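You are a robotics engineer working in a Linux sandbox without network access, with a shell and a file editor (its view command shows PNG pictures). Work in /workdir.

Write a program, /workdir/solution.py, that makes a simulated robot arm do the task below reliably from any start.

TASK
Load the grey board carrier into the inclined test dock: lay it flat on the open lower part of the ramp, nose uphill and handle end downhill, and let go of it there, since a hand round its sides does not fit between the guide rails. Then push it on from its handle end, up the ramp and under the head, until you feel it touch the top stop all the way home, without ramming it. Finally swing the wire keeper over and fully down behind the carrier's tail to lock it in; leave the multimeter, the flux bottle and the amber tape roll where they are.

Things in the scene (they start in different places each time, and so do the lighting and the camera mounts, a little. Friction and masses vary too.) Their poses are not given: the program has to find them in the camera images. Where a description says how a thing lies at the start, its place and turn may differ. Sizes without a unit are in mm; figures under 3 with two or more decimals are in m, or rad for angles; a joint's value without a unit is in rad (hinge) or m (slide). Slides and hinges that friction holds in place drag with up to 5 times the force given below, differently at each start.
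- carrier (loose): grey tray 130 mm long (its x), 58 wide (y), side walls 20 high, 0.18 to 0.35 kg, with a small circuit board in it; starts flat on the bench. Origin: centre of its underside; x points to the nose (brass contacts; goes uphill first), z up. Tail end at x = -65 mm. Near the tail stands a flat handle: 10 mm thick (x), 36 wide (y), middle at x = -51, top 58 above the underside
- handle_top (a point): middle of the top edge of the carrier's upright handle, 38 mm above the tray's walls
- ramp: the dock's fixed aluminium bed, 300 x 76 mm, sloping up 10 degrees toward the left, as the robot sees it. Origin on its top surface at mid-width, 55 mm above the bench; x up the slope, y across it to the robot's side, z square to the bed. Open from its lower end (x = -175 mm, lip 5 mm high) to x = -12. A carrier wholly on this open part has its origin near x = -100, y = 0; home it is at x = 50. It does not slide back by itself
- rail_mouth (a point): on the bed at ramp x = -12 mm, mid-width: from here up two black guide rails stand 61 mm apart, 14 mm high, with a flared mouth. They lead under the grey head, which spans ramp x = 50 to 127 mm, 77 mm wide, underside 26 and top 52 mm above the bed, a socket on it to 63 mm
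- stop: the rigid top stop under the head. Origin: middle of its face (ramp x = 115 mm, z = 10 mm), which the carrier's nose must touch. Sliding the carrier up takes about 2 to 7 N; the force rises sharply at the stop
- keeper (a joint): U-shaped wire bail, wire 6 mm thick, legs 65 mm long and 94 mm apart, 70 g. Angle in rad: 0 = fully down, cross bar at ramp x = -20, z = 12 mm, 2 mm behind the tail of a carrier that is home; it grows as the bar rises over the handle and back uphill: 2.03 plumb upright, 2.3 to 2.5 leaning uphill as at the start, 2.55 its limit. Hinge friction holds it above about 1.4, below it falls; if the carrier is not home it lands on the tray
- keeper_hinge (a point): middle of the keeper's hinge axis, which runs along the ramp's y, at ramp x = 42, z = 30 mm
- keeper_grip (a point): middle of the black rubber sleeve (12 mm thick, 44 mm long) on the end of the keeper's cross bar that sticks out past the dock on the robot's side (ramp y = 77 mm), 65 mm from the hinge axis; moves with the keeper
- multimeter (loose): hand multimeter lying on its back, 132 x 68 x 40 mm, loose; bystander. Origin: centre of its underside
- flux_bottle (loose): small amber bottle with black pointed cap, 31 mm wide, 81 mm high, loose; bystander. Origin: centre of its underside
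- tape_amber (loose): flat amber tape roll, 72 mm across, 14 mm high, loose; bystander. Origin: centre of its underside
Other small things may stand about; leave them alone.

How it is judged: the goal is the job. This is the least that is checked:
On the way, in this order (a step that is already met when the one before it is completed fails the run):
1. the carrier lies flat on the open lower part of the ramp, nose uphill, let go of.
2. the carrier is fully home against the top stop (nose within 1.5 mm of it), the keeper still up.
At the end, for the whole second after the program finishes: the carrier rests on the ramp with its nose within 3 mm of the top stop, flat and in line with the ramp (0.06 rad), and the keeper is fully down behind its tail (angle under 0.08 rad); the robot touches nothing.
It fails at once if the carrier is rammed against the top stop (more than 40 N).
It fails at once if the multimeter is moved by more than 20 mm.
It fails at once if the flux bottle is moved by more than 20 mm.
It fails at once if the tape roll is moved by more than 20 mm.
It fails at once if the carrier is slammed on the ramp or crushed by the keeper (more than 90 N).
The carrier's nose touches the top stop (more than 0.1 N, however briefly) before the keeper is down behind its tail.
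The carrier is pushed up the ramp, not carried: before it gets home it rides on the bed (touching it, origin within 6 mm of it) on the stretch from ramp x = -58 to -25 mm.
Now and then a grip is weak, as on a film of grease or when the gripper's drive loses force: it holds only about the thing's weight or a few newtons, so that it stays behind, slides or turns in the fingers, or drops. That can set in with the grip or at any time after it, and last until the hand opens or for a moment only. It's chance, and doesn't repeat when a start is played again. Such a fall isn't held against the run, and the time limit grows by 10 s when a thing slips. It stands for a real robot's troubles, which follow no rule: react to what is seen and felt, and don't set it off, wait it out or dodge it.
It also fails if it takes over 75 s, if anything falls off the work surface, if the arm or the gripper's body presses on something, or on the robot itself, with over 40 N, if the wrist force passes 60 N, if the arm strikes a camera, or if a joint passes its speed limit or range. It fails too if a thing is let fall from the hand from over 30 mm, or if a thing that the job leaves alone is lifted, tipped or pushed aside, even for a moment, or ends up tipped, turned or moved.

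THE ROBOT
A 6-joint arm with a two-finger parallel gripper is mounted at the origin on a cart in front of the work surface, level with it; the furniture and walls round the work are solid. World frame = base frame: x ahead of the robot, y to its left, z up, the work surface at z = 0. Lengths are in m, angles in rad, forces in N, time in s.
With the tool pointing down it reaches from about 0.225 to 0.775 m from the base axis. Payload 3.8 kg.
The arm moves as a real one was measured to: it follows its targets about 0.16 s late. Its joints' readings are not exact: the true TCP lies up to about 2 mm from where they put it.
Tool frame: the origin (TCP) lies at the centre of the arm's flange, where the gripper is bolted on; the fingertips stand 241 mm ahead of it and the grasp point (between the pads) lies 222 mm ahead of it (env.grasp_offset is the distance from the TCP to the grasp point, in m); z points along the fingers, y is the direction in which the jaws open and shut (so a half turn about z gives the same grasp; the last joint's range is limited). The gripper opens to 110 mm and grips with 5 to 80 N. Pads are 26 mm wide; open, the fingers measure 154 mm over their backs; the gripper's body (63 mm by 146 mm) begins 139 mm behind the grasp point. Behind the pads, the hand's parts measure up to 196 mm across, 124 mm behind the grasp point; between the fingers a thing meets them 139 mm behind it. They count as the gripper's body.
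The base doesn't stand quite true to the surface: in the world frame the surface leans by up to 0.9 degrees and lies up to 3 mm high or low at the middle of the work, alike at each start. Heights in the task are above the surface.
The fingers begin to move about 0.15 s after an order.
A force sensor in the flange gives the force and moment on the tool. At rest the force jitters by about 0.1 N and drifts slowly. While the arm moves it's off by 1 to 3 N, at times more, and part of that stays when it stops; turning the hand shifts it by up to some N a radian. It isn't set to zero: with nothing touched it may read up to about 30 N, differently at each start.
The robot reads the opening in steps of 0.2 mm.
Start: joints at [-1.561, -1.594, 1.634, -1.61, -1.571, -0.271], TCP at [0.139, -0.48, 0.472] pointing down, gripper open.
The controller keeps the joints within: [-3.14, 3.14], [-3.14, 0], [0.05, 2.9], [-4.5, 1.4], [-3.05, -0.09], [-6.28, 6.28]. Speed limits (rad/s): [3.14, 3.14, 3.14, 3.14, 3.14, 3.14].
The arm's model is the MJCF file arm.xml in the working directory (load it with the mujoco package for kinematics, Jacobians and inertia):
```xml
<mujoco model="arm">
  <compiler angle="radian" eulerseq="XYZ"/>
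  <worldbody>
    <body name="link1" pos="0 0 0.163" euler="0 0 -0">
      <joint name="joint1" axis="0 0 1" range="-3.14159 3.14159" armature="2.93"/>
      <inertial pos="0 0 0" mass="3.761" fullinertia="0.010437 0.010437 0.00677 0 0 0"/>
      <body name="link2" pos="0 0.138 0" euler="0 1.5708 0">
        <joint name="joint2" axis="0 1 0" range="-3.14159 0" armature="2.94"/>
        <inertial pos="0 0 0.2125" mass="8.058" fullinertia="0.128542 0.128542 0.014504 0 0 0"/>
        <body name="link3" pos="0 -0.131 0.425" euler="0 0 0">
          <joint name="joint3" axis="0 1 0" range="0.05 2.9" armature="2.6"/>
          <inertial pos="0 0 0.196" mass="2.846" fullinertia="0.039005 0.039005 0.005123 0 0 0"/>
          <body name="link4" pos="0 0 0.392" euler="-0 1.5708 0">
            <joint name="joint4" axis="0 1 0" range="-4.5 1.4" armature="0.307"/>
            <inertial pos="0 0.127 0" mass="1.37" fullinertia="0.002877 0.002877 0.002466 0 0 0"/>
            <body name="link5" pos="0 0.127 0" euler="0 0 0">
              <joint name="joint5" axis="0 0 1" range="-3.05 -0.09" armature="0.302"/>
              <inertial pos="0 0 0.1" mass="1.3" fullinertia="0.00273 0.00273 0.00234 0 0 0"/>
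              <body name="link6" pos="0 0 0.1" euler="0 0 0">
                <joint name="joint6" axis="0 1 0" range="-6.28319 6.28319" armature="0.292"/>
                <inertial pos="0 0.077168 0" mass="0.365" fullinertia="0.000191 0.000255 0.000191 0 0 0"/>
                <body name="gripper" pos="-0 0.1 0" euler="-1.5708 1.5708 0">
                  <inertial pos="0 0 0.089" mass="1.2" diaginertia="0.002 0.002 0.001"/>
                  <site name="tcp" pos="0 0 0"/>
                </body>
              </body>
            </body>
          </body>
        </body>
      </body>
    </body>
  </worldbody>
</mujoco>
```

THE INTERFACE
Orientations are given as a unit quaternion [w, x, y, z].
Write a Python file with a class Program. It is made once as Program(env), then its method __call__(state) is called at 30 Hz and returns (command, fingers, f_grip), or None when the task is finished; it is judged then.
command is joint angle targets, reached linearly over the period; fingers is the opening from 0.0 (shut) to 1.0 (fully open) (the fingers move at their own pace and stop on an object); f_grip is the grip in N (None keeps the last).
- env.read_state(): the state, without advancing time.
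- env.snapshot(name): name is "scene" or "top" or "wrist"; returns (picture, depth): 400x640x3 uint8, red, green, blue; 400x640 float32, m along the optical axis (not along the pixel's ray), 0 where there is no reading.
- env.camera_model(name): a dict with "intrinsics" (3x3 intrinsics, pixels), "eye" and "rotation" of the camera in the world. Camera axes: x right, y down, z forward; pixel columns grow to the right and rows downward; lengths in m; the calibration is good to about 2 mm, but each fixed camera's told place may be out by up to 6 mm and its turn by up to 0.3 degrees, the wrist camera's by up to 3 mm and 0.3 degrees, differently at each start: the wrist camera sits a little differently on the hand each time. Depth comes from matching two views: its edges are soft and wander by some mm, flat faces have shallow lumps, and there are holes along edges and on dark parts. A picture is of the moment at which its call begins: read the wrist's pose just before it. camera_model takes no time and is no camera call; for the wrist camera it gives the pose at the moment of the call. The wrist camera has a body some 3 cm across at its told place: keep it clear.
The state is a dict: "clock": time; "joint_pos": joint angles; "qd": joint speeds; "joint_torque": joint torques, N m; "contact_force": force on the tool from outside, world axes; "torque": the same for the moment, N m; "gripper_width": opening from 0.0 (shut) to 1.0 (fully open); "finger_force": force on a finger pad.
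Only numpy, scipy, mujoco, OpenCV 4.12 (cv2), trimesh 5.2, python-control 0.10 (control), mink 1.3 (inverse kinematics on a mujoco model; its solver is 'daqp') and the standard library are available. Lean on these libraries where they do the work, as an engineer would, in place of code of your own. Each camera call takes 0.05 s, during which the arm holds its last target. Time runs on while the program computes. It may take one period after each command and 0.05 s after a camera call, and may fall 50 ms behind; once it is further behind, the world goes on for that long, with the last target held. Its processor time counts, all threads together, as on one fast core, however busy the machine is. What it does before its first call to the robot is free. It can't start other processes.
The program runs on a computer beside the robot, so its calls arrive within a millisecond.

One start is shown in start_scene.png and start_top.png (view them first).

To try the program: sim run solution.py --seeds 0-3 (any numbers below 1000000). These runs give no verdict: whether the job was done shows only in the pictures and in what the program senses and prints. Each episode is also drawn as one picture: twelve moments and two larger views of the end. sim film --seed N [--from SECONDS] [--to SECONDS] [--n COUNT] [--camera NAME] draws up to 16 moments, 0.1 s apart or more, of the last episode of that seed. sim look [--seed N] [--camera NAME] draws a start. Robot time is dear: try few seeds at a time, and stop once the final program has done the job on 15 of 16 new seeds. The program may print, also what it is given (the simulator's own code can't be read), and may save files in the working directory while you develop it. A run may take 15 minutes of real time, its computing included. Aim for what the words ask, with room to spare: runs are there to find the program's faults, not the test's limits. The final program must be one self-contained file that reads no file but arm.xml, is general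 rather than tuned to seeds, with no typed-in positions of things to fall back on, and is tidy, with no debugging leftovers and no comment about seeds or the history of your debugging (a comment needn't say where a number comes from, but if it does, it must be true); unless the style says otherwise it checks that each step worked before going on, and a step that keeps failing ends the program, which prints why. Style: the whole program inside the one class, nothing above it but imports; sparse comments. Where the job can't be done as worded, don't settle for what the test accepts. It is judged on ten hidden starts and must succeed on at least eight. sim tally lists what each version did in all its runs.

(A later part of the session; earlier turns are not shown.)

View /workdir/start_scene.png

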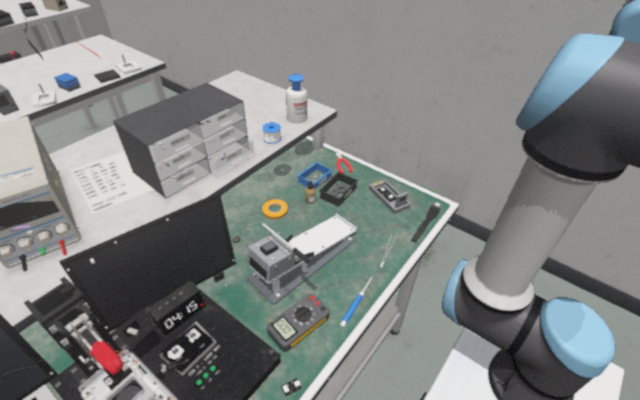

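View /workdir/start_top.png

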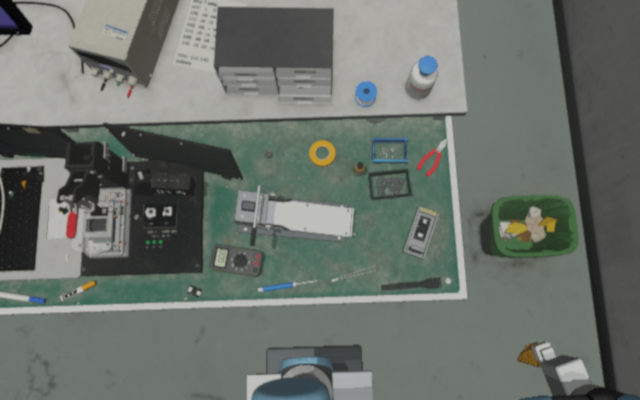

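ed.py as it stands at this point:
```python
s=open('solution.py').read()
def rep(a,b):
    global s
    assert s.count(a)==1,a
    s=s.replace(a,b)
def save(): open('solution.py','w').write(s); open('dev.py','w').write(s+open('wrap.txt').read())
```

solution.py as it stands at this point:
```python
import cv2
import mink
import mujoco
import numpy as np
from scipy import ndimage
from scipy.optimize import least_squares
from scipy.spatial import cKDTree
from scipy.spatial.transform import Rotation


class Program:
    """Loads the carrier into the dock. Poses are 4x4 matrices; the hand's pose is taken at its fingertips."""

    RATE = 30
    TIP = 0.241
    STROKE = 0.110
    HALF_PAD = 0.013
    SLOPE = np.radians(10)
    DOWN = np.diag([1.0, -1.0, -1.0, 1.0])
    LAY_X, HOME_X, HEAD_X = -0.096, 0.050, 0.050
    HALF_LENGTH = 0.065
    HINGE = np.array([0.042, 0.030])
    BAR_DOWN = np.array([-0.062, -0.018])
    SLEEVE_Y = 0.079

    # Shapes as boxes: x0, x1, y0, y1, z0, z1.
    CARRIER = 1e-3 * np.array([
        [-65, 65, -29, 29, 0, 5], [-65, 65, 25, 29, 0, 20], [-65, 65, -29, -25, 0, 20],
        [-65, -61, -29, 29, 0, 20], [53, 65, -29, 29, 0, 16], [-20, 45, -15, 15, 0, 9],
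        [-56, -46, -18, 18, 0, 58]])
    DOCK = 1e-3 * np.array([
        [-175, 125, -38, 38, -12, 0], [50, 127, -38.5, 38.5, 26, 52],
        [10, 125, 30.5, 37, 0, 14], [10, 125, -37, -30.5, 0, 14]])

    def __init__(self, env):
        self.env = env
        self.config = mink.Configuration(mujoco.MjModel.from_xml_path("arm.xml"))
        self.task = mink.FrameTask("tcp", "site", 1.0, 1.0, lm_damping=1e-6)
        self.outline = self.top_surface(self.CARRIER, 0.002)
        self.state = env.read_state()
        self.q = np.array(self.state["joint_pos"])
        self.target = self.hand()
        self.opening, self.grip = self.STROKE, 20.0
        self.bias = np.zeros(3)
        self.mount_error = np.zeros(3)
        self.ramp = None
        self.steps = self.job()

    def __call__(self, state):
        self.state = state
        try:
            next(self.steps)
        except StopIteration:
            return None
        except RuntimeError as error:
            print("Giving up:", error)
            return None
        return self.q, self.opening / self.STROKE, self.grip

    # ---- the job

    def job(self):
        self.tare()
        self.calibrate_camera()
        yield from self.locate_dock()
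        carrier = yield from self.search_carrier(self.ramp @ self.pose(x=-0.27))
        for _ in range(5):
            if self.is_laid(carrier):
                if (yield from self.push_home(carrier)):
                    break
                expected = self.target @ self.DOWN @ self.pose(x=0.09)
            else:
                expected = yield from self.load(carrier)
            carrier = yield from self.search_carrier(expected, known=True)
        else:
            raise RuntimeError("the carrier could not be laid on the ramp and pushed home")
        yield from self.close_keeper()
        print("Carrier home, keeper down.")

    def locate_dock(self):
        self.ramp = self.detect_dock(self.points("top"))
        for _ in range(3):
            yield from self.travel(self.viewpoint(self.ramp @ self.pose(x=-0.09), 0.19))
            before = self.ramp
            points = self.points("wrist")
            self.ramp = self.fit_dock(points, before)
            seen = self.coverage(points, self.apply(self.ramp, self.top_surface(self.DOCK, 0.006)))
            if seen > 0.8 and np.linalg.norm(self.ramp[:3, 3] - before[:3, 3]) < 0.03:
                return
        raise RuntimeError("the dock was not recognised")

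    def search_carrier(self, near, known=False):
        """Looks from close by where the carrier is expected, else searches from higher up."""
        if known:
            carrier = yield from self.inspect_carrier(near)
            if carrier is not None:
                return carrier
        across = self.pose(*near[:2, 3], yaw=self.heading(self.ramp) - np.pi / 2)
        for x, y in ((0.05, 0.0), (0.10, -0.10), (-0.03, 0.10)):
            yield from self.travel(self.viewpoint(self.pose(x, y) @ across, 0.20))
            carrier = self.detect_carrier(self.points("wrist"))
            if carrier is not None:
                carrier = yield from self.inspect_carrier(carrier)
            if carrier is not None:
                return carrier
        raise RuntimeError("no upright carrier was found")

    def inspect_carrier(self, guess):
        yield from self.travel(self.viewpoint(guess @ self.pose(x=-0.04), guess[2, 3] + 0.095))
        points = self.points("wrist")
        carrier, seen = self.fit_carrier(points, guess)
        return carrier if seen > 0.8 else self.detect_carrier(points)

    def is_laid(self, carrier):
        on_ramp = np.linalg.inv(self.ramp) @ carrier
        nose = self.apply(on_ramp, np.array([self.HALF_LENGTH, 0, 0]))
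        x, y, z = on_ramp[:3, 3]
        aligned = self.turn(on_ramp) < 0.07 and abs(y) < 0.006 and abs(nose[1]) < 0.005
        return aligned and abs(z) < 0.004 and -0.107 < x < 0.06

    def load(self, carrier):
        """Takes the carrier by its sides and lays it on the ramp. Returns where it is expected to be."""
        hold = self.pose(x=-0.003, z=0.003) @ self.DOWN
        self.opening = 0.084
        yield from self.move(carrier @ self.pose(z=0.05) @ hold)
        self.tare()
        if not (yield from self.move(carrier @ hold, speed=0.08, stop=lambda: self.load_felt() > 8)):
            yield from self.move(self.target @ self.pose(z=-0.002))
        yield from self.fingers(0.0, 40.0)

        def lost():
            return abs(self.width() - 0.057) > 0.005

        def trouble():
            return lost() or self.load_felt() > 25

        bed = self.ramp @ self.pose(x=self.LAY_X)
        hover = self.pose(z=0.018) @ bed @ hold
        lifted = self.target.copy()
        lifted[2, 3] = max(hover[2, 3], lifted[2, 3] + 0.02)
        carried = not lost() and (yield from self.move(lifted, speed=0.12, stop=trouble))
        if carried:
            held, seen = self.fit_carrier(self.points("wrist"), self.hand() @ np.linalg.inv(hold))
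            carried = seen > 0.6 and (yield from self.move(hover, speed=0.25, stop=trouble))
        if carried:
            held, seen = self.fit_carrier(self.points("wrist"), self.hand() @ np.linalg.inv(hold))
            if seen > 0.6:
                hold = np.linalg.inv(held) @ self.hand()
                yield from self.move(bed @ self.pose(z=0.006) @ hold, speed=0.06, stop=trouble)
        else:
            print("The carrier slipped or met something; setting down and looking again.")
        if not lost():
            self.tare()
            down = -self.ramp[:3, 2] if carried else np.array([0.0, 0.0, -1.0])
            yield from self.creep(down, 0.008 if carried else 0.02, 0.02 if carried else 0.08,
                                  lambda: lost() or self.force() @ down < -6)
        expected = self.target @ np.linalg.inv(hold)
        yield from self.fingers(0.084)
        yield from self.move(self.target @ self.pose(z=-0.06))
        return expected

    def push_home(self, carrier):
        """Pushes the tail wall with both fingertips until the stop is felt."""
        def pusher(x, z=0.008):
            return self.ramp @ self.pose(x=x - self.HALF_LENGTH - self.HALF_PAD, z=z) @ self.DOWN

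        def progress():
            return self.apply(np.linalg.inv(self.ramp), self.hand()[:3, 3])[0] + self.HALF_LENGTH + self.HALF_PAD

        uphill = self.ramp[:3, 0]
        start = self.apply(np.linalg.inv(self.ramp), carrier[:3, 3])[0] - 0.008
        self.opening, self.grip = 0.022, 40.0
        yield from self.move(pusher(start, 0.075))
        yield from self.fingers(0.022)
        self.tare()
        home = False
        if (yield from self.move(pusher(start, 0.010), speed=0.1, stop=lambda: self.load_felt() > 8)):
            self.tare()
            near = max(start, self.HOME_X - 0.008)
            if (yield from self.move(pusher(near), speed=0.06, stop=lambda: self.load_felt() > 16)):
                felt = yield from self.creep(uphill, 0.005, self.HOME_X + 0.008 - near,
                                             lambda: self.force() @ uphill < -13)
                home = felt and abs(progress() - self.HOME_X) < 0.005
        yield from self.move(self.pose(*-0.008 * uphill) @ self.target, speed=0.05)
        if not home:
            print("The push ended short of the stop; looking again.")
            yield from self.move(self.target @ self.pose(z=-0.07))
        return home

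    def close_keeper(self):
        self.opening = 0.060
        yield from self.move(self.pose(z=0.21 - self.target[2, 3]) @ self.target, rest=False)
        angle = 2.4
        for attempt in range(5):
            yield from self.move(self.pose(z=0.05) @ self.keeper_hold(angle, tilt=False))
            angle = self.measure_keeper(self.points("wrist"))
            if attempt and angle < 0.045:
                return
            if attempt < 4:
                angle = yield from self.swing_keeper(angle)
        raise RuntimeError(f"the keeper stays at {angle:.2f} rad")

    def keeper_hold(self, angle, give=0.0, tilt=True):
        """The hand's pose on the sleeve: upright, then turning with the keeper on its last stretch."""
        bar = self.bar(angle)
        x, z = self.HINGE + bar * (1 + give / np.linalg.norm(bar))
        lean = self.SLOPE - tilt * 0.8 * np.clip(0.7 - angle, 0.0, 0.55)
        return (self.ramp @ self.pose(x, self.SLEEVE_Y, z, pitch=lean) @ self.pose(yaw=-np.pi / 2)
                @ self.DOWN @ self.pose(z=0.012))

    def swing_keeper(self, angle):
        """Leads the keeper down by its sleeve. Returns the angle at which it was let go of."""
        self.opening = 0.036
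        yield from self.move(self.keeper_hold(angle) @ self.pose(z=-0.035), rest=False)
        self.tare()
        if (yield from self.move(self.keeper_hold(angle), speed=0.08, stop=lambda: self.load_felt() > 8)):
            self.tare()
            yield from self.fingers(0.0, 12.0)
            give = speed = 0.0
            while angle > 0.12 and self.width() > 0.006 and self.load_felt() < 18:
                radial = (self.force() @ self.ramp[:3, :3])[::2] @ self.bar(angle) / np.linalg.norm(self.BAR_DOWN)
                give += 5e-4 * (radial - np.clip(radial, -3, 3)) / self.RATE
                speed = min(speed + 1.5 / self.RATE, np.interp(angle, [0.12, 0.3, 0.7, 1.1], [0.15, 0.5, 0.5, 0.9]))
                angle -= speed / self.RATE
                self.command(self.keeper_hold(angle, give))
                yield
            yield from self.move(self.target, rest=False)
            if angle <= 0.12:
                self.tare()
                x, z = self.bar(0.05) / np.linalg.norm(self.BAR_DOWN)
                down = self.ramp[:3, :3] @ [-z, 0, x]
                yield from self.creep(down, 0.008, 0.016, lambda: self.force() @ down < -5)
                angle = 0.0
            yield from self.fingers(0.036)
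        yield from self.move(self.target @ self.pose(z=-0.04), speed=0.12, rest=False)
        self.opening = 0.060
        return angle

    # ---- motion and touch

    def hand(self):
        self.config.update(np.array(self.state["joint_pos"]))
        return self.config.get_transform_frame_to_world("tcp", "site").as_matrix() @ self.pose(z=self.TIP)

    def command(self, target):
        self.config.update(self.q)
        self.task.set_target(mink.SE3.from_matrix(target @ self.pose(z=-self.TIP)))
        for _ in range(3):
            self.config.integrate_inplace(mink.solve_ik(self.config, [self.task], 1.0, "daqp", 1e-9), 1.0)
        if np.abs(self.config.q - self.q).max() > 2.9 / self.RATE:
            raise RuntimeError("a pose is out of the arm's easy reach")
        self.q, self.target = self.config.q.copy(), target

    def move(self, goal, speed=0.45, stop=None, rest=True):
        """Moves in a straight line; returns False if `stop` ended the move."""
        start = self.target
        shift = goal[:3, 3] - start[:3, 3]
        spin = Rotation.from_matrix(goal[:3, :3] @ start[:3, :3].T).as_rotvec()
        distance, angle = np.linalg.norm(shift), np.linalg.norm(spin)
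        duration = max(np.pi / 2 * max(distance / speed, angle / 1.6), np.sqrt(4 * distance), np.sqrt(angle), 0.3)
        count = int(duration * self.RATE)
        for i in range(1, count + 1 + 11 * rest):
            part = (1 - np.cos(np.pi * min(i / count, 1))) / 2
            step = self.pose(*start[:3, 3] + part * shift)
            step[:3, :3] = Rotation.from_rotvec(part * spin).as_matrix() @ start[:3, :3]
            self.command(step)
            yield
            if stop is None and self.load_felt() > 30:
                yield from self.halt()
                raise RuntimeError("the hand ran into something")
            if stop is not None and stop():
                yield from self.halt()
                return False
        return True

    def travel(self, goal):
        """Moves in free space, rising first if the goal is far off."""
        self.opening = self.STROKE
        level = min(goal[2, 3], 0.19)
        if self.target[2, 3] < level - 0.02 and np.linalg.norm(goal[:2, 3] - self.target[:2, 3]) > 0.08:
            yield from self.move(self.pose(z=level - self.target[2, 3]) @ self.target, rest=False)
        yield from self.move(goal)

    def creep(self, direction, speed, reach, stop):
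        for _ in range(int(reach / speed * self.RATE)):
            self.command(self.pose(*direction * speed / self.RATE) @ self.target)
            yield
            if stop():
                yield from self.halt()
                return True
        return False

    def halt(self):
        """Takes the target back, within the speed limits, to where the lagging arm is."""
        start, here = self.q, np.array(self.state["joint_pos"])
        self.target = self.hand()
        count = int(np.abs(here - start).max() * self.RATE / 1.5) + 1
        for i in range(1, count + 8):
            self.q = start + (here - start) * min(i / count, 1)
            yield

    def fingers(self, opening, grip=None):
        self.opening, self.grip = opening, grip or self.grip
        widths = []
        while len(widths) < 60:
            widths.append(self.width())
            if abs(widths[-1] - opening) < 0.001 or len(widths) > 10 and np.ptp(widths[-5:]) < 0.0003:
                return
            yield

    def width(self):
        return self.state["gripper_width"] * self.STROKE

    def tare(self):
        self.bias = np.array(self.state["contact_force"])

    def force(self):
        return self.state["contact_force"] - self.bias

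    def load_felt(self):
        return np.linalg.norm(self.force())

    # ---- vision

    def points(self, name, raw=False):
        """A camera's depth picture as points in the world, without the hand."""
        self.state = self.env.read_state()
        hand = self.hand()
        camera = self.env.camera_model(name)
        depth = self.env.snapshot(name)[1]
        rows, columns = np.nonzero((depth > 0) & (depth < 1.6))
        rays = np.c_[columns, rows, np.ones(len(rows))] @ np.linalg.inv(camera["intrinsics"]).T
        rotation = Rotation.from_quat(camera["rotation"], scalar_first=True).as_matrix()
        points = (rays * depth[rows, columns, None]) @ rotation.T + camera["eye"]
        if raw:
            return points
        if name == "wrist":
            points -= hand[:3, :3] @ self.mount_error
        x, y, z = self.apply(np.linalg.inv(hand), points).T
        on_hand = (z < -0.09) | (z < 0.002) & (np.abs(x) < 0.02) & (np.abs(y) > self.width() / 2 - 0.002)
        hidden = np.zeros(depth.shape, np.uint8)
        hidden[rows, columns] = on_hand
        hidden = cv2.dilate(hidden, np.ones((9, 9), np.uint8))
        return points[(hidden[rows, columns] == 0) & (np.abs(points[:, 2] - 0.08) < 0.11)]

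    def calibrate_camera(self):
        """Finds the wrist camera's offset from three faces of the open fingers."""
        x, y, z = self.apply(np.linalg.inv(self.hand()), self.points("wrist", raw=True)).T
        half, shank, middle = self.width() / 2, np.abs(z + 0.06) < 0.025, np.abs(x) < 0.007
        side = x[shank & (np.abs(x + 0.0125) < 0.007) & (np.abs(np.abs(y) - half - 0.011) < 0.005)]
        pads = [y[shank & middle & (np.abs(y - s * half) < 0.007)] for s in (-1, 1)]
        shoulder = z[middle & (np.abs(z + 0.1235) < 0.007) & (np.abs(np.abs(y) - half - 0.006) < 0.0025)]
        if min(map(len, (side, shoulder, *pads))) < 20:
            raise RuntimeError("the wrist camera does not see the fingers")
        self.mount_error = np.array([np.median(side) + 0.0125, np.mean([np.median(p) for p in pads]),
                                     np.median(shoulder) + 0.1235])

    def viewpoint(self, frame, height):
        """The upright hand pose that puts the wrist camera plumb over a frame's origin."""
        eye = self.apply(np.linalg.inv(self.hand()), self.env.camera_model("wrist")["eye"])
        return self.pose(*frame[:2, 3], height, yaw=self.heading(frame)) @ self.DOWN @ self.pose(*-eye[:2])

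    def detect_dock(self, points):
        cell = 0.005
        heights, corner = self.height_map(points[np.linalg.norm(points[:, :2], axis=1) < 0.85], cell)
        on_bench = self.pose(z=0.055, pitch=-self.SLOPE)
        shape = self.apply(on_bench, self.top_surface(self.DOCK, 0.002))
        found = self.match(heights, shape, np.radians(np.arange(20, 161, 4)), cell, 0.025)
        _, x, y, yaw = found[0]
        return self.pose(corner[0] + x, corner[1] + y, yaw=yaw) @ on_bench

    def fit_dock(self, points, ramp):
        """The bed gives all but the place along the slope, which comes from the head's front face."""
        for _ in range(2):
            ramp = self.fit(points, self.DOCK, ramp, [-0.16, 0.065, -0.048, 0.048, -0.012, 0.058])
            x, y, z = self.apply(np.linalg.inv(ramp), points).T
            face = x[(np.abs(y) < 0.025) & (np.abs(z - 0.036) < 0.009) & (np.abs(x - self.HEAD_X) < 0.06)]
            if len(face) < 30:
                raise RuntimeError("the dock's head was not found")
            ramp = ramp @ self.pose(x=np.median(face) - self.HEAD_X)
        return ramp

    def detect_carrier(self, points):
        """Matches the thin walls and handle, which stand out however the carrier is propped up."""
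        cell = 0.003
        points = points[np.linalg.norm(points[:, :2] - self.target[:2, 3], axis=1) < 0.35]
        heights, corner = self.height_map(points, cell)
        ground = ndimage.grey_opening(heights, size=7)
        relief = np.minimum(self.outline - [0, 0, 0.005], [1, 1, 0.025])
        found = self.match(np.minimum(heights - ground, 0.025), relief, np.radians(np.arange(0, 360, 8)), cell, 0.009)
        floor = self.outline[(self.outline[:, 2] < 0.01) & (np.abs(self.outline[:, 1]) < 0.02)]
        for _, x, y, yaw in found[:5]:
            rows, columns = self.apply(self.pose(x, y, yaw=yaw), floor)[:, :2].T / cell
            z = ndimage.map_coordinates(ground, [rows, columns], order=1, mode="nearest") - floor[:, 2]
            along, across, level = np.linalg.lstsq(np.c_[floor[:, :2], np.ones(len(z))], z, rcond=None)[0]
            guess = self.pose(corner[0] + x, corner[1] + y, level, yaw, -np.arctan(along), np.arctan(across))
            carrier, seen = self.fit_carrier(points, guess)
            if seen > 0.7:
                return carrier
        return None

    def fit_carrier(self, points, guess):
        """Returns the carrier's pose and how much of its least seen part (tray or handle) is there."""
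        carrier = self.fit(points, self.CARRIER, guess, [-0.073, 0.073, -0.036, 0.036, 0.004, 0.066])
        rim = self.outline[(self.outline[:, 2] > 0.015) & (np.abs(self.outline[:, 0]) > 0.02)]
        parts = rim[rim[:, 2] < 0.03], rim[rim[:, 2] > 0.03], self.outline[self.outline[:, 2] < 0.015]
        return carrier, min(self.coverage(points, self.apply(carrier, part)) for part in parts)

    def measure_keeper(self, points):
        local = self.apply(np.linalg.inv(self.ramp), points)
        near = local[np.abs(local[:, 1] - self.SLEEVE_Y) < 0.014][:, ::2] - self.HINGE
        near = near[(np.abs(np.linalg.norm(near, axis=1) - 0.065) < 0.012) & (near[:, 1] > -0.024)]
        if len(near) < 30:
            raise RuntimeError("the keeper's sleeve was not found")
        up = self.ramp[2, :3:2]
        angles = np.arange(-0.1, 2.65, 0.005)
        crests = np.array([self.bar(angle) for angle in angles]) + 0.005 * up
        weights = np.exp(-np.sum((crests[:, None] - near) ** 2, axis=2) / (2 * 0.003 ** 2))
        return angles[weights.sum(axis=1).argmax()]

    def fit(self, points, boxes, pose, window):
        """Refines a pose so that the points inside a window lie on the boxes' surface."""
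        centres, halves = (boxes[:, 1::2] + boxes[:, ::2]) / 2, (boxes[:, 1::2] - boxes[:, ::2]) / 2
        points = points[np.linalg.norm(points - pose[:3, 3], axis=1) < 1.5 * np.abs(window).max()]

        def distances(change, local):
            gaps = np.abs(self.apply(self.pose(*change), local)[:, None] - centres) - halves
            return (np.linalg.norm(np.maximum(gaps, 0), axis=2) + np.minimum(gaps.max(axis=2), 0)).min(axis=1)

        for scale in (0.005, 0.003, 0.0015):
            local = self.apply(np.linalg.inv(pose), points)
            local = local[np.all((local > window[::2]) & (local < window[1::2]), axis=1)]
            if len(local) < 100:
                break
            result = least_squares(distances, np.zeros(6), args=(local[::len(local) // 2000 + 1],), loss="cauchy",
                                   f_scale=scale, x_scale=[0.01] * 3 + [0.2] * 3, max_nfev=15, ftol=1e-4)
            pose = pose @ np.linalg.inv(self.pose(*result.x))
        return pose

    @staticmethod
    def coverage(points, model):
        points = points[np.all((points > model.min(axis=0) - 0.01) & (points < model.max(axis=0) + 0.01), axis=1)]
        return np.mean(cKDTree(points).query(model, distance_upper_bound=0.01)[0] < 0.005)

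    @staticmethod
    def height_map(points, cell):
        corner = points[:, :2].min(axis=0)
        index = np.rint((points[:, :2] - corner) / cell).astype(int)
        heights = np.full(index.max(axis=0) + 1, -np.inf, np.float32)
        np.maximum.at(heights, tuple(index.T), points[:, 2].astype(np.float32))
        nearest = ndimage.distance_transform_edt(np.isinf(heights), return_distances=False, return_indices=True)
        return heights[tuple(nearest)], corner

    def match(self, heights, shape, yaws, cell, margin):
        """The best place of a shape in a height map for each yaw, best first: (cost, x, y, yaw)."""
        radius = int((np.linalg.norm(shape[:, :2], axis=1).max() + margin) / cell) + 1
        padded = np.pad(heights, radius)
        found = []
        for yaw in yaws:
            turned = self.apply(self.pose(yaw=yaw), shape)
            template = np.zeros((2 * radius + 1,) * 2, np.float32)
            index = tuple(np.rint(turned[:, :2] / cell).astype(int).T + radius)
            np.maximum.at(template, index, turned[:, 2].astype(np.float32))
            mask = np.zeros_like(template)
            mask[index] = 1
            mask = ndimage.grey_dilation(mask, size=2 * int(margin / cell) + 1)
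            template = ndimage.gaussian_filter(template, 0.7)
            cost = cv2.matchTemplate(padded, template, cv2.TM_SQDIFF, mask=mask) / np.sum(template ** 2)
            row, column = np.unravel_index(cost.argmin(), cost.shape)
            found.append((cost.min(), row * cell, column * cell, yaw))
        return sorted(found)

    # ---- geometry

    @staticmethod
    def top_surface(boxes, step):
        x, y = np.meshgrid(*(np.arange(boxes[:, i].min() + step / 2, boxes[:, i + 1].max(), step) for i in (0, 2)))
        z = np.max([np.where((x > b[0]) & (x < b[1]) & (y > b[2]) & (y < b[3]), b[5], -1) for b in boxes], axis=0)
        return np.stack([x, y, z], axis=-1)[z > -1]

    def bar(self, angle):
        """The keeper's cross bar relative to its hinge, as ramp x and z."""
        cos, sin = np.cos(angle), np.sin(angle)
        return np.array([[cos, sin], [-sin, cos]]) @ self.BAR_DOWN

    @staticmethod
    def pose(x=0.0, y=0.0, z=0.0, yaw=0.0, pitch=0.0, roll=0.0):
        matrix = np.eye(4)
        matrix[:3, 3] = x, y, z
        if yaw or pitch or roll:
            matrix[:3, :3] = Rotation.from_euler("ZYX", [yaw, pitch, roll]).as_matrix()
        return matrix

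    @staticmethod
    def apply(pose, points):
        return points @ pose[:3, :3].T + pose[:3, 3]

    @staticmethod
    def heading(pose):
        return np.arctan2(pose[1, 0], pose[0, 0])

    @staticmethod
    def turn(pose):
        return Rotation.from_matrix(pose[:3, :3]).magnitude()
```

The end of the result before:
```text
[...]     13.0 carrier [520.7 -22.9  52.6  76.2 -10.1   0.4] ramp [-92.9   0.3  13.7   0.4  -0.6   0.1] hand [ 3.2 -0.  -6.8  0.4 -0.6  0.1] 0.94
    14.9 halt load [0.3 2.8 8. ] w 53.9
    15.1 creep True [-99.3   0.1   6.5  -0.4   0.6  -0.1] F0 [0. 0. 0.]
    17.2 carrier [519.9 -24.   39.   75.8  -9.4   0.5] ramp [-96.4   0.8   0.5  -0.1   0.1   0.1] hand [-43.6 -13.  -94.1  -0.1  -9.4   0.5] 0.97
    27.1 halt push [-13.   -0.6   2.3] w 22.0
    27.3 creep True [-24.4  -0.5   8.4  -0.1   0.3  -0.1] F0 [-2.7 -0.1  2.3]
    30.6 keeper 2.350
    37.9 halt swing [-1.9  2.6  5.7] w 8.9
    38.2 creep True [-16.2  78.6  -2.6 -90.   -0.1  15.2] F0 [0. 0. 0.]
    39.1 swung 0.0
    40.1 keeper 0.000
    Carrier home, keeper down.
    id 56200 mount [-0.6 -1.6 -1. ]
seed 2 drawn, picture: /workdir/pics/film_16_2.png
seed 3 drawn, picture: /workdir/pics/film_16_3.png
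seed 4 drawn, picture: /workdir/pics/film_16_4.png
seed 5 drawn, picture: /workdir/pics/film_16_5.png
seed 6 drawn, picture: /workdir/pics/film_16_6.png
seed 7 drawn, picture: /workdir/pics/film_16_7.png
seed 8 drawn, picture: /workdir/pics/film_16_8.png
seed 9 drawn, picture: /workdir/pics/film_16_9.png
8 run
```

```bash
cd /workdir; python - <<'E'
from ed import *
import ed
rep('''        for _ in range(5):
            if self.is_laid(carrier):
                if (yield from self.push_home(carrier)):
                    break
                expected = self.target @ self.DOWN @ self.pose(x=0.09)
            else:
                expected = yield from self.load(carrier)
            carrier = yield from self.search_carrier(expected, known=True)
        else:
''','''        for _ in range(5):
            expected = yield from self.load(carrier)
            carrier = yield from self.search_carrier(expected, known=True)
            if self.is_laid(carrier):
                if (yield from self.push_home(carrier)):
                    break
                carrier = yield from self.search_carrier(carrier, known=True)
        else:
''')
rep("-0.107 < x < 0.06","-0.106 < x < -0.08")
rep("return abs(self.width() - 0.057) > 0.005","return not 0.047 < self.width() < 0.064")
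rep("self.width() > 0.006","self.width() > 0.004")
rep('''        lifted = self.target.copy()
''','''        lined_up = self.pose(*-0.16 * np.array([*self.ramp[:2, 0], 0])) @ hover
        from_bench = self.apply(np.linalg.inv(self.ramp), carrier[:3, 3])[0] < -0.23
        lifted = self.target.copy()
''')
rep('''            held, seen = self.fit_carrier(self.points("wrist"), self.hand() @ np.linalg.inv(hold))
            carried = seen > 0.6 and (yield from self.move(hover, speed=0.25, stop=trouble))
        if carried:
''','''            carried = self.fit_carrier(self.points("wrist"), self.hand() @ np.linalg.inv(hold))[1] > 0.6
        if carried and from_bench:
            carried = yield from self.move(lined_up, speed=0.25, stop=trouble, rest=False)
        carried = carried and (yield from self.move(hover, speed=0.22, stop=trouble))
        if carried:
''')
a=ed.s.index("        self.tare()\n        home = False");b=ed.s.index("    def close_keeper")
ed.s=ed.s[:a]+'''        self.tare()
        if (yield from self.move(pusher(start, 0.010), speed=0.1, stop=lambda: self.load_felt() > 8)):
            for _ in range(3):
                self.tare()
                near = pusher(self.HOME_X - 0.007)
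                stopped = not (yield from self.move(near, speed=0.06, stop=lambda: self.load_felt() > 16))
                if not stopped:
                    stopped = yield from self.creep(uphill, 0.005, 0.020, lambda: self.force() @ uphill < -13)
                reached = progress()
                yield from self.move(self.pose(*-0.014 * uphill) @ self.target, speed=0.06)
                # The fingers bend under the load, so the hand ends a little beyond home.
                if stopped and -0.003 < reached - self.HOME_X < 0.010:
                    return True
                if reached < -0.065:
                    break
            else:
                raise RuntimeError("the carrier does not reach the top stop between the rails")
        print("The push was blocked below the rails; laying the carrier again.")
        yield from self.move(self.target @ self.pose(z=-0.07))
        return False

'''+ed.s[b:]
rep("            yield from self.move(self.target, rest=False)\n","            yield from self.pause(0.3)\n")
rep('''    def halt(self):''','''    def pause(self, seconds):
        for _ in range(round(seconds * self.RATE)):
            yield

    def halt(self):''')
rep('''        for i in range(1, count + 8):
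            self.q = start + (here - start) * min(i / count, 1)
            yield
''','''        for i in range(1, count + 1):
            self.q = start + (here - start) * i / count
            yield
        yield from self.pause(0.25)
''')
save()
E
cat > inj.txt <<'E'

Logged=Program
class Program(Logged):
    dropped=None
    def __call__(s,st):
        r=super().__call__(st)
        if r is None: return r
        X={57314:-.25,57753:-.21,51661:-.17,70125:-.13}[s.id]
        if s.phase=='load' and s.dropped is None and s.opening==0 and s.hand()[2,3]>.05 and s.rel(s.hand())[0]/1000>X-.02:
            s.dropped=st['clock'];s.say('DROP')
        if s.dropped and st['clock']<s.dropped+.2: return r[0],.6,r[2]
        if s.dropped and s.phase=='push': print('recovered');return None
        return r
E
cat dev.py inj.txt > drop.py; sim run drop.py --seeds 2,3,4,6 || true
```

```text
seed 2: ran (26.17 s, 1.67 s of it while the program computed)
  peaks (forces smoothed over 0.04 s; joint_speed as a share of its limit): {'wrist_N': 8.47, 'joint_speed': 0.54}
  printed:
    2.9 dock [548.7  22.4  54.   64.1  -9.6   0.4] coarse [14.6 -6.3 -1.4 -0.1]
    5.0 carrier [ 490.3 -278.2    1.8  -20.1    0.4   -0.5] ramp [-300.5  -78.8   -1.6  -84.4    1.   -10.1] hand [ -48.6  -65.2 -198.2    5.8    0.4   -0.5] 0.96
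    6.4 carrier [ 490.6 -278.6    1.6  -20.8    0.4   -0.2] ramp [-300.7  -79.3   -1.8  -85.     0.8   -9.8] hand [-42.1 -13.9 -95.3  -0.6   0.4  -0.2] 0.98
    10.2 carrier [ 490.7 -279.    55.   -21.     0.3   -0.4] ramp [-292.1  -79.2   51.   -85.2    0.7  -10. ] hand [ 3.4 -0.5 -3.1 -0.2 -0.1 -0.1] 0.92
    11.4 DROP
    11.6 halt load [-0.2 -3.5 -1.2] w 64.9
    The carrier slipped or met something; setting down and looking again.
    14.2 carrier [ 431.7 -212.6   61.1   50.4   -9.4   -1.3] ramp [-257.7    2.8   50.7  -13.5   -0.1   -3.9] hand [-50.    1.5 -89.7   1.   -9.3  -1.3] 0.00
    14.2 carrier [ 446.6 -213.8    2.    46.2    0.5    0.2] ramp [-262.1  -11.5   -8.4  -18.2    9.5   -3.2] hand [ -41.1  -10.6 -148.8   -3.2    0.5    0.2] 0.98
    18.4 carrier [ 446.6 -213.4   54.7   46.3    0.4    0.4] ramp [-253.   -10.9   43.6  -18.1    9.4   -3. ] hand [ 3.2  0.1 -3.4  0.1 -0.1  0.1] 0.93
    20.6 carrier [507.  -62.3  55.4  64.5  -9.6   0.3] ramp [-92.9   0.6  17.2   0.4   0.   -0. ] hand [ 3.3  0.2 -3.4  0.4  0.  -0.1] 0.93
    22.3 halt load [-0.1  1.6  7.1] w 55.5
    22.6 creep True [-99.5  -0.2   3.8  -0.4  -0.    0.1] F0 [0. 0. 0.]
    24.7 carrier [506.7 -62.9  38.7  63.9  -9.5   0.1] ramp [-96.4   0.5   0.8  -0.2   0.1  -0.3] hand [-43.5 -13.2 -94.5  -0.2  -9.5   0.1] 0.95
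    recovered
seed 3: ran (26.32 s, 1.72 s of it while the program computed)
  peaks (forces smoothed over 0.04 s; joint_speed as a share of its limit): {'wrist_N': 8.73, 'joint_speed': 0.5}
  printed:
    2.9 dock [566.1   3.3  54.5  70.4  -9.7   0.1] coarse [ 5.1 -1.9 -0.3 -2.3]
    5.0 carrier [ 446.1 -304.2    3.1  -18.2    0.6   -0.6] ramp [-333.9    9.7    4.8  -88.7    0.7  -10.3] hand [-139.3  -94.2 -196.9    1.4    0.6   -0.6] 0.95
    6.5 carrier [ 446.5 -305.     2.4  -18.5    0.4   -0.2] ramp [-334.7    9.     4.2  -89.     0.5   -9.9] hand [-42.  -14.4 -95.8  -0.3   0.4  -0.2] 0.97
    10.3 carrier [ 446.1 -305.3   55.1  -18.6    0.2   -0.5] ramp [-326.1    9.3   56.3  -89.     0.3  -10.2] hand [ 2.9 -0.5 -3.3 -0.1 -0.2 -0.3] 0.94
    12.4 DROP
    12.7 halt load [ 3.4 -0.3 -0.8] w 64.9
    The carrier slipped or met something; setting down and looking again.
    15.2 carrier [ 508.3 -159.9   56.4   70.4   -9.7    0.1] ramp [-170.3   -0.3   31.    -0.     0.    -0. ] hand [-43.1 -13.6 -94.9  -0.   -9.6   0.1] 0.00
    15.2 carrier [ 496.8 -205.4   18.8   69.4  -14.6    0.5] ramp [-222.7   -4.9    1.8   -0.9   -4.9    0.2] hand [ -89.9  -18.  -132.4   -1.   -14.5    0.5] 0.92
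    19.3 carrier [ 497.1 -205.    55.6   69.8  -14.9    0.4] ramp [-216.1   -5.    38.    -0.6   -5.2    0.2] hand [ 3.3 -0.4 -3.8  0.4 -0.3  0. ] 0.94
    20.8 carrier [534.3 -85.6  55.3  70.6 -10.    0.1] ramp [-93.    0.1  16.7   0.2  -0.3   0.1] hand [ 3.2 -0.2 -3.8  0.2 -0.3  0. ] 0.94
    22.5 halt load [0.5 2.2 9.7] w 55.4
    22.8 creep True [-99.3   0.2   4.   -0.2   0.3  -0. ] F0 [0. 0. 0.]
    24.9 carrier [533.7 -86.1  39.1  70.9  -9.6   0.3] ramp [-96.3   0.4   0.8   0.5   0.1   0.3] hand [-43.5 -13.4 -94.3   0.5  -9.5   0.3] 0.97
    recovered
seed 4: ran (25.48 s, 1.75 s of it while the program computed)
  peaks (forces smoothed over 0.04 s; joint_speed as a share of its limit): {'wrist_N': 7.24, 'joint_speed': 0.52}
  printed:
    2.9 dock [549.1  47.2  54.3  65.   -9.7   0.1] coarse [10.   6.6 -1.  -1. ]
    5.0 carrier [ 490.3 -367.1    2.8    9.5    0.9   -0.4] ramp [-403.4 -121.5   17.   -56.     6.3   -8.5] hand [  -6.4 -169.1 -197.2   34.4    0.9   -0.4] 0.94
    6.6 carrier [ 491.6 -368.2    2.1    9.3    0.4   -0.4] ramp [-403.9 -123.1   16.4  -56.2    5.7   -8.5] hand [-41.5 -15.1 -95.7  -0.2   0.4  -0.4] 0.97
    10.4 carrier [ 491.4 -368.1   54.9    9.1    0.4   -0.5] ramp [-394.9 -122.8   68.4  -56.3    5.7   -8.7] hand [ 3.   0.  -3.3 -0.2 -0.  -0.2] 0.94
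    12.3 DROP
    12.6 halt load [-4.3  0.8  0.8] w 64.9
    The carrier slipped or met something; setting down and looking again.
    15.2 carrier [494.5 -76.1  76.6  62.  -10.6   1.1] ramp [-129.1   -2.4   44.7   -3.    -0.9    0.4] hand [-46.1 -15.7 -74.4  -3.  -10.6   1.1] 0.00
    15.2 carrier [488.7 -79.2  34.5  62.5  -6.8   0.8] ramp [-141.4    1.4    4.1   -2.5    2.9    0.3] hand [ -51.4  -11.8 -116.4   -2.5   -6.7    0.8] 0.97
    19.0 carrier [488.9 -79.4  55.2  63.8  -6.8   0.3] ramp [-138.     1.3   24.5   -1.2    2.9   -0. ] hand [ 2.9 -0.4 -3.4  1.3 -0.  -0.4] 0.94
    19.9 carrier [509.2 -38.9  55.4  66.8  -9.7  -0.6] ramp [-93.3  -0.1  17.1   1.7  -0.   -0.4] hand [ 2.9 -0.3 -3.4  1.7 -0.  -0.5] 0.94
    21.6 halt load [0.1 2.4 6.4] w 55.5
    21.9 creep True [-99.    0.4   3.9  -1.7   0.1   0.5] F0 [0. 0. 0.]
    24.0 carrier [508.6 -38.7  38.9  64.2  -9.7   0.4] ramp [-96.2   0.5   0.8  -0.8   0.    0.1] hand [-43.3 -13.3 -94.4  -0.8  -9.6   0.4] 0.97
    recovered
seed 6: ran (25.17 s, 1.64 s of it while the program computed)
  peaks (forces smoothed over 0.04 s; joint_speed as a share of its limit): {'wrist_N': 7.87, 'joint_speed': 0.53}
  printed:
    2.9 dock [562.3  23.1  54.5  64.7  -9.7   0.2] coarse [14.1 -2.5 -1.9 -4.6]
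    4.9 carrier [ 497.5 -283.3    2.7    9.7    0.8   -0.4] ramp [-309.   -72.6    0.8  -55.4    6.1   -8.5] hand [ -55.1  -73.6 -197.3   35.     0.8   -0.4] 0.96
    6.4 carrier [ 498.2 -283.7    1.9   10.4    0.4   -0.1] ramp [-309.2  -73.3   -0.   -54.7    5.9   -8.2] hand [-42.  -14.2 -95.9   0.7   0.4  -0.1] 0.97
    10.3 carrier [ 498.  -283.6   55.2    9.6    0.4   -0. ] ramp [-300.2  -72.9   52.5  -55.5    5.7   -8.2] hand [ 2.9 -0.  -3.2 -0.8 -0.1  0.1] 0.93
    12.2 DROP
    12.5 halt load [ 5.8  1.8 -0.1] w 64.9
    The carrier slipped or met something; setting down and looking again.
    15.0 carrier [517.5 -70.2  76.9  64.9 -11.3   2.1] ramp [-98.2   0.7  39.6   0.2  -1.6   1.9] hand [-42.9 -12.9 -74.3   0.2 -11.3   2.1] 0.00
    15.0 carrier [516.5 -73.4  37.   64.8  -9.5   0.2] ramp [-108.2    0.1    0.8    0.1    0.2   -0. ] hand [ -46.2  -13.4 -114.1    0.1   -9.5    0.2] 0.97
    18.8 carrier [516.5 -73.   56.3  64.3  -9.8   0.5] ramp [-104.6    0.3   19.8   -0.3   -0.1    0.2] hand [ 3.3  0.1 -3.5 -0.5 -0.3  0.2] 0.93
    19.6 carrier [522.  -62.2  55.6  64.4 -10.    0.2] ramp [-92.8   0.   17.   -0.2  -0.2  -0.1] hand [ 3.3 -0.2 -3.5 -0.2 -0.2 -0.2] 0.93
    21.3 halt load [-0.2  1.5  7.5] w 55.4
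    21.6 creep True [-99.4   0.    3.9   0.2   0.2   0.1] F0 [0. 0. 0.]
    23.7 carrier [521.4 -62.5  39.   65.1  -9.6   0.2] ramp [-96.2   0.3   0.8   0.5   0.1   0.1] hand [-43.3 -13.2 -94.4   0.5  -9.6   0.2] 0.96
    recovered
seed 2 drawn, picture: /workdir/pics/film_20_2.png
seed 3 drawn, picture: /workdir/pics/film_20_3.png
seed 4 drawn, picture: /workdir/pics/film_20_4.png
seed 6 drawn, picture: /workdir/pics/film_20_6.png
4 run
```

```bash
cd /workdir; python - <<'E'
from ed import *
rep('''        yield from self.close_keeper()
        print("Carrier home, keeper down.")
''','''        yield from self.close_keeper()
''')
rep('''                if stopped and -0.003 < reached - self.HOME_X < 0.010:
''','''                if stopped and -0.003 < reached - self.HOME_X < 0.010:
                    print(f"Stop felt with the hand {1000 * (reached - self.HOME_X):+.1f} mm from home.")
''')
rep('''            if attempt and angle < 0.045:
''','''            print(f"Keeper seen at {angle:.3f} rad.")
            if attempt and angle < 0.045:
''')
rep('''        lined_up = self.pose(*-0.16 * np.array([*self.ramp[:2, 0], 0])) @ hover
''','''        lined_up = self.pose(*-0.16 * self.ramp[:2, 0]) @ hover
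''')
rep('''            down = -self.ramp[:3, 2] if carried else np.array([0.0, 0.0, -1.0])
            yield from self.creep(down, 0.008 if carried else 0.02, 0.02 if carried else 0.08,
                                  lambda: lost() or self.force() @ down < -6)
''','''            down, speed = (-self.ramp[:3, 2], 0.008) if carried else (np.array([0.0, 0.0, -1.0]), 0.02)
            if not (yield from self.creep(down, speed, 0.08, lambda: lost() or self.force() @ down < -6)):
                raise RuntimeError("nothing was felt under the carrier")
''')
save()
E
sed -n 60,240p solution.py; sim run solution.py --seeds 100-107
```

```text
    # ---- the job

    def job(self):
        self.tare()
        self.calibrate_camera()
        yield from self.locate_dock()
        carrier = yield from self.search_carrier(self.ramp @ self.pose(x=-0.27))
        for _ in range(5):
            expected = yield from self.load(carrier)
            carrier = yield from self.search_carrier(expected, known=True)
            if self.is_laid(carrier):
                if (yield from self.push_home(carrier)):
                    break
                carrier = yield from self.search_carrier(carrier, known=True)
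        else:
            raise RuntimeError("the carrier could not be laid on the ramp and pushed home")
        yield from self.close_keeper()

    def locate_dock(self):
        self.ramp = self.detect_dock(self.points("top"))
        for _ in range(3):
            yield from self.travel(self.viewpoint(self.ramp @ self.pose(x=-0.09), 0.19))
            before = self.ramp
            points = self.points("wrist")
            self.ramp = self.fit_dock(points, before)
            seen = self.coverage(points, self.apply(self.ramp, self.top_surface(self.DOCK, 0.006)))
            if seen > 0.8 and np.linalg.norm(self.ramp[:3, 3] - before[:3, 3]) < 0.03:
                return
        raise RuntimeError("the dock was not recognised")

    def search_carrier(self, near, known=False):
        """Looks from close by where the carrier is expected, else searches from higher up."""
        if known:
            carrier = yield from self.inspect_carrier(near)
            if carrier is not None:
                return carrier
        across = self.pose(*near[:2, 3], yaw=self.heading(self.ramp) - np.pi / 2)
        for x, y in ((0.05, 0.0), (0.10, -0.10), (-0.03, 0.10)):
            yield from self.travel(self.viewpoint(self.pose(x, y) @ across, 0.20))
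            carrier = self.detect_carrier(self.points("wrist"))
            if carrier is not None:
                carrier = yield from self.inspect_carrier(carrier)
            if carrier is not None:
                return carrier
        raise RuntimeError("no upright carrier was found")

    def inspect_carrier(self, guess):
        yield from self.travel(self.viewpoint(guess @ self.pose(x=-0.04), guess[2, 3] + 0.095))
        points = self.points("wrist")
        carrier, seen = self.fit_carrier(points, guess)
        return carrier if seen > 0.8 else self.detect_carrier(points)

    def is_laid(self, carrier):
        on_ramp = np.linalg.inv(self.ramp) @ carrier
        nose = self.apply(on_ramp, np.array([self.HALF_LENGTH, 0, 0]))
        x, y, z = on_ramp[:3, 3]
        aligned = self.turn(on_ramp) < 0.07 and abs(y) < 0.006 and abs(nose[1]) < 0.005
        return aligned and abs(z) < 0.004 and -0.106 < x < -0.08

    def load(self, carrier):
        """Takes the carrier by its sides and lays it on the ramp. Returns where it is expected to be."""
        hold = self.pose(x=-0.003, z=0.003) @ self.DOWN
        self.opening = 0.084
        yield from self.move(carrier @ self.pose(z=0.05) @ hold)
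        self.tare()
        if not (yield from self.move(carrier @ hold, speed=0.08, stop=lambda: self.load_felt() > 8)):
            yield from self.move(self.target @ self.pose(z=-0.002))
        yield from self.fingers(0.0, 40.0)

        def lost():
            return not 0.047 < self.width() < 0.064

        def trouble():
            return lost() or self.load_felt() > 25

        bed = self.ramp @ self.pose(x=self.LAY_X)
        hover = self.pose(z=0.018) @ bed @ hold
        lined_up = self.pose(*-0.16 * self.ramp[:2, 0]) @ hover
        from_bench = self.apply(np.linalg.inv(self.ramp), carrier[:3, 3])[0] < -0.23
        lifted = self.target.copy()
        lifted[2, 3] = max(hover[2, 3], lifted[2, 3] + 0.02)
        carried = not lost() and (yield from self.move(lifted, speed=0.12, stop=trouble))
        if carried:
            carried = self.fit_carrier(self.points("wrist"), self.hand() @ np.linalg.inv(hold))[1] > 0.6
        if carried and from_bench:
            carried = yield from self.move(lined_up, speed=0.25, stop=trouble, rest=False)
        carried = carried and (yield from self.move(hover, speed=0.22, stop=trouble))
        if carried:
            held, seen = self.fit_carrier(self.points("wrist"), self.hand() @ np.linalg.inv(hold))
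            if seen > 0.6:
                hold = np.linalg.inv(held) @ self.hand()
                yield from self.move(bed @ self.pose(z=0.006) @ hold, speed=0.06, stop=trouble)
        else:
            print("The carrier slipped or met something; setting down and looking again.")
        if not lost():
            self.tare()
            down, speed = (-self.ramp[:3, 2], 0.008) if carried else (np.array([0.0, 0.0, -1.0]), 0.02)
            if not (yield from self.creep(down, speed, 0.08, lambda: lost() or self.force() @ down < -6)):
                raise RuntimeError("nothing was felt under the carrier")
        expected = self.target @ np.linalg.inv(hold)
        yield from self.fingers(0.084)
        yield from self.move(self.target @ self.pose(z=-0.06))
        return expected

    def push_home(self, carrier):
        """Pushes the tail wall with both fingertips until the stop is felt."""
        def pusher(x, z=0.008):
            return self.ramp @ self.pose(x=x - self.HALF_LENGTH - self.HALF_PAD, z=z) @ self.DOWN

        def progress():
            return self.apply(np.linalg.inv(self.ramp), self.hand()[:3, 3])[0] + self.HALF_LENGTH + self.HALF_PAD

        uphill = self.ramp[:3, 0]
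        start = self.apply(np.linalg.inv(self.ramp), carrier[:3, 3])[0] - 0.008
        self.opening, self.grip = 0.022, 40.0
        yield from self.move(pusher(start, 0.075))
        yield from self.fingers(0.022)
        self.tare()
        if (yield from self.move(pusher(start, 0.010), speed=0.1, stop=lambda: self.load_felt() > 8)):
            for _ in range(3):
                self.tare()
                near = pusher(self.HOME_X - 0.007)
                stopped = not (yield from self.move(near, speed=0.06, stop=lambda: self.load_felt() > 16))
                if not stopped:
                    stopped = yield from self.creep(uphill, 0.005, 0.020, lambda: self.force() @ uphill < -13)
                reached = progress()
                yield from self.move(self.pose(*-0.014 * uphill) @ self.target, speed=0.06)
                # The fingers bend under the load, so the hand ends a little beyond home.
                if stopped and -0.003 < reached - self.HOME_X < 0.010:
                    print(f"Stop felt with the hand {1000 * (reached - self.HOME_X):+.1f} mm from home.")
                    return True
                if reached < -0.065:
                    break
            else:
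                raise RuntimeError("the carrier does not reach the top stop between the rails")
        print("The push was blocked below the rails; laying the carrier again.")
        yield from self.move(self.target @ self.pose(z=-0.07))
        return False

    def close_keeper(self):
        self.opening = 0.060
        yield from self.move(self.pose(z=0.21 - self.target[2, 3]) @ self.target, rest=False)
        angle = 2.4
        for attempt in range(5):
            yield from self.move(self.pose(z=0.05) @ self.keeper_hold(angle, tilt=False))
            angle = self.measure_keeper(self.points("wrist"))
            print(f"Keeper seen at {angle:.3f} rad.")
            if attempt and angle < 0.045:
                return
            if attempt < 4:
                angle = yield from self.swing_keeper(angle)
        raise RuntimeError(f"the keeper stays at {angle:.2f} rad")

    def keeper_hold(self, angle, give=0.0, tilt=True):
        """The hand's pose on the sleeve: upright, then turning with the keeper on its last stretch."""
        bar = self.bar(angle)
        x, z = self.HINGE + bar * (1 + give / np.linalg.norm(bar))
        lean = self.SLOPE - tilt * 0.8 * np.clip(0.7 - angle, 0.0, 0.55)
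        return (self.ramp @ self.pose(x, self.SLEEVE_Y, z, pitch=lean) @ self.pose(yaw=-np.pi / 2)
                @ self.DOWN @ self.pose(z=0.012))

    def swing_keeper(self, angle):
        """Leads the keeper down by its sleeve. Returns the angle at which it was let go of."""
        self.opening = 0.036
        yield from self.move(self.keeper_hold(angle) @ self.pose(z=-0.035), rest=False)
        self.tare()
        if (yield from self.move(self.keeper_hold(angle), speed=0.08, stop=lambda: self.load_felt() > 8)):
            self.tare()
            yield from self.fingers(0.0, 12.0)
            give = speed = 0.0
            while angle > 0.12 and self.width() > 0.004 and self.load_felt() < 18:
                radial = (self.force() @ self.ramp[:3, :3])[::2] @ self.bar(angle) / np.linalg.norm(self.BAR_DOWN)
                give += 5e-4 * (radial - np.clip(radial, -3, 3)) / self.RATE
                speed = min(speed + 1.5 / self.RATE, np.interp(angle, [0.12, 0.3, 0.7, 1.1], [0.15, 0.5, 0.5, 0.9]))
                angle -= speed / self.RATE
                self.command(self.keeper_hold(angle, give))
                yield
            yield from self.pause(0.3)
            if angle <= 0.12:
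                self.tare()
                x, z = self.bar(0.05) / np.linalg.norm(self.BAR_DOWN)
seed 100: ran (40.73 s, 1.09 s of it while the program computed)
  peaks (forces smoothed over 0.04 s; joint_speed as a share of its limit): {'wrist_N': 14.05, 'joint_speed': 0.61}
  printed:
    Stop felt with the hand +0.4 mm from home.
    Keeper seen at 2.485 rad.
    Keeper seen at 0.000 rad.
seed 101: ran (40.71 s, 1.04 s of it while the program computed)
  peaks (forces smoothed over 0.04 s; joint_speed as a share of its limit): {'wrist_N': 13.2, 'joint_speed': 0.61}
  printed:
    Stop felt with the hand +0.5 mm from home.
    Keeper seen at 2.395 rad.
    Keeper seen at 0.010 rad.
seed 102: ran (40.49 s, 0.99 s of it while the program computed)
  peaks (forces smoothed over 0.04 s; joint_speed as a share of its limit): {'wrist_N': 14.29, 'joint_speed': 0.61}
  printed:
    Stop felt with the hand +0.4 mm from home.
    Keeper seen at 2.465 rad.
    Keeper seen at 0.015 rad.
seed 103: ran (41.3 s, 1.5 s of it while the program computed)
  peaks (forces smoothed over 0.04 s; joint_speed as a share of its limit): {'wrist_N': 13.71, 'joint_speed': 0.61}
  printed:
    Stop felt with the hand +0.6 mm from home.
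    Keeper seen at 2.325 rad.
    Keeper seen at 0.010 rad.
seed 104: ran (40.82 s, 1.15 s of it while the program computed)
  peaks (forces smoothed over 0.04 s; joint_speed as a share of its limit): {'wrist_N': 14.02, 'joint_speed': 0.61}
  printed:
    Stop felt with the hand +0.7 mm from home.
    Keeper seen at 2.475 rad.
    Keeper seen at -0.005 rad.
seed 105: ran (41.53 s, 1.16 s of it while the program computed)
  peaks (forces smoothed over 0.04 s; joint_speed as a share of its limit): {'wrist_N': 13.77, 'joint_speed': 0.61}
  printed:
    Stop felt with the hand +2.9 mm from home.
    Keeper seen at 2.450 rad.
    Keeper seen at 0.005 rad.
seed 106: ran (40.93 s, 1.03 s of it while the program computed)
  peaks (forces smoothed over 0.04 s; joint_speed as a share of its limit): {'wrist_N': 13.96, 'joint_speed': 0.62}
  printed:
    Stop felt with the hand +1.0 mm from home.
    Keeper seen at 2.305 rad.
    Keeper seen at 0.010 rad.
seed 107: ran (40.45 s, 1.05 s of it while the program computed)
  peaks (forces smoothed over 0.04 s; joint_speed as a share of its limit): {'wrist_N': 13.92, 'joint_speed': 0.62}
  printed:
    Stop felt with the hand +1.4 mm from home.
    Keeper seen at 2.330 rad.
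    Keeper seen at 0.010 rad.
seed 100 drawn, picture: /workdir/pics/film_28_100.png
seed 101 drawn, picture: /workdir/pics/film_28_101.png
seed 102 drawn, picture: /workdir/pics/film_28_102.png
seed 103 drawn, picture: /workdir/pics/film_28_103.png
seed 104 drawn, picture: /workdir/pics/film_28_104.png
seed 105 drawn, picture: /workdir/pics/film_28_105.png
seed 106 drawn, picture: /workdir/pics/film_28_106.png
seed 107 drawn, picture: /workdir/pics/film_28_107.png
8 run
```

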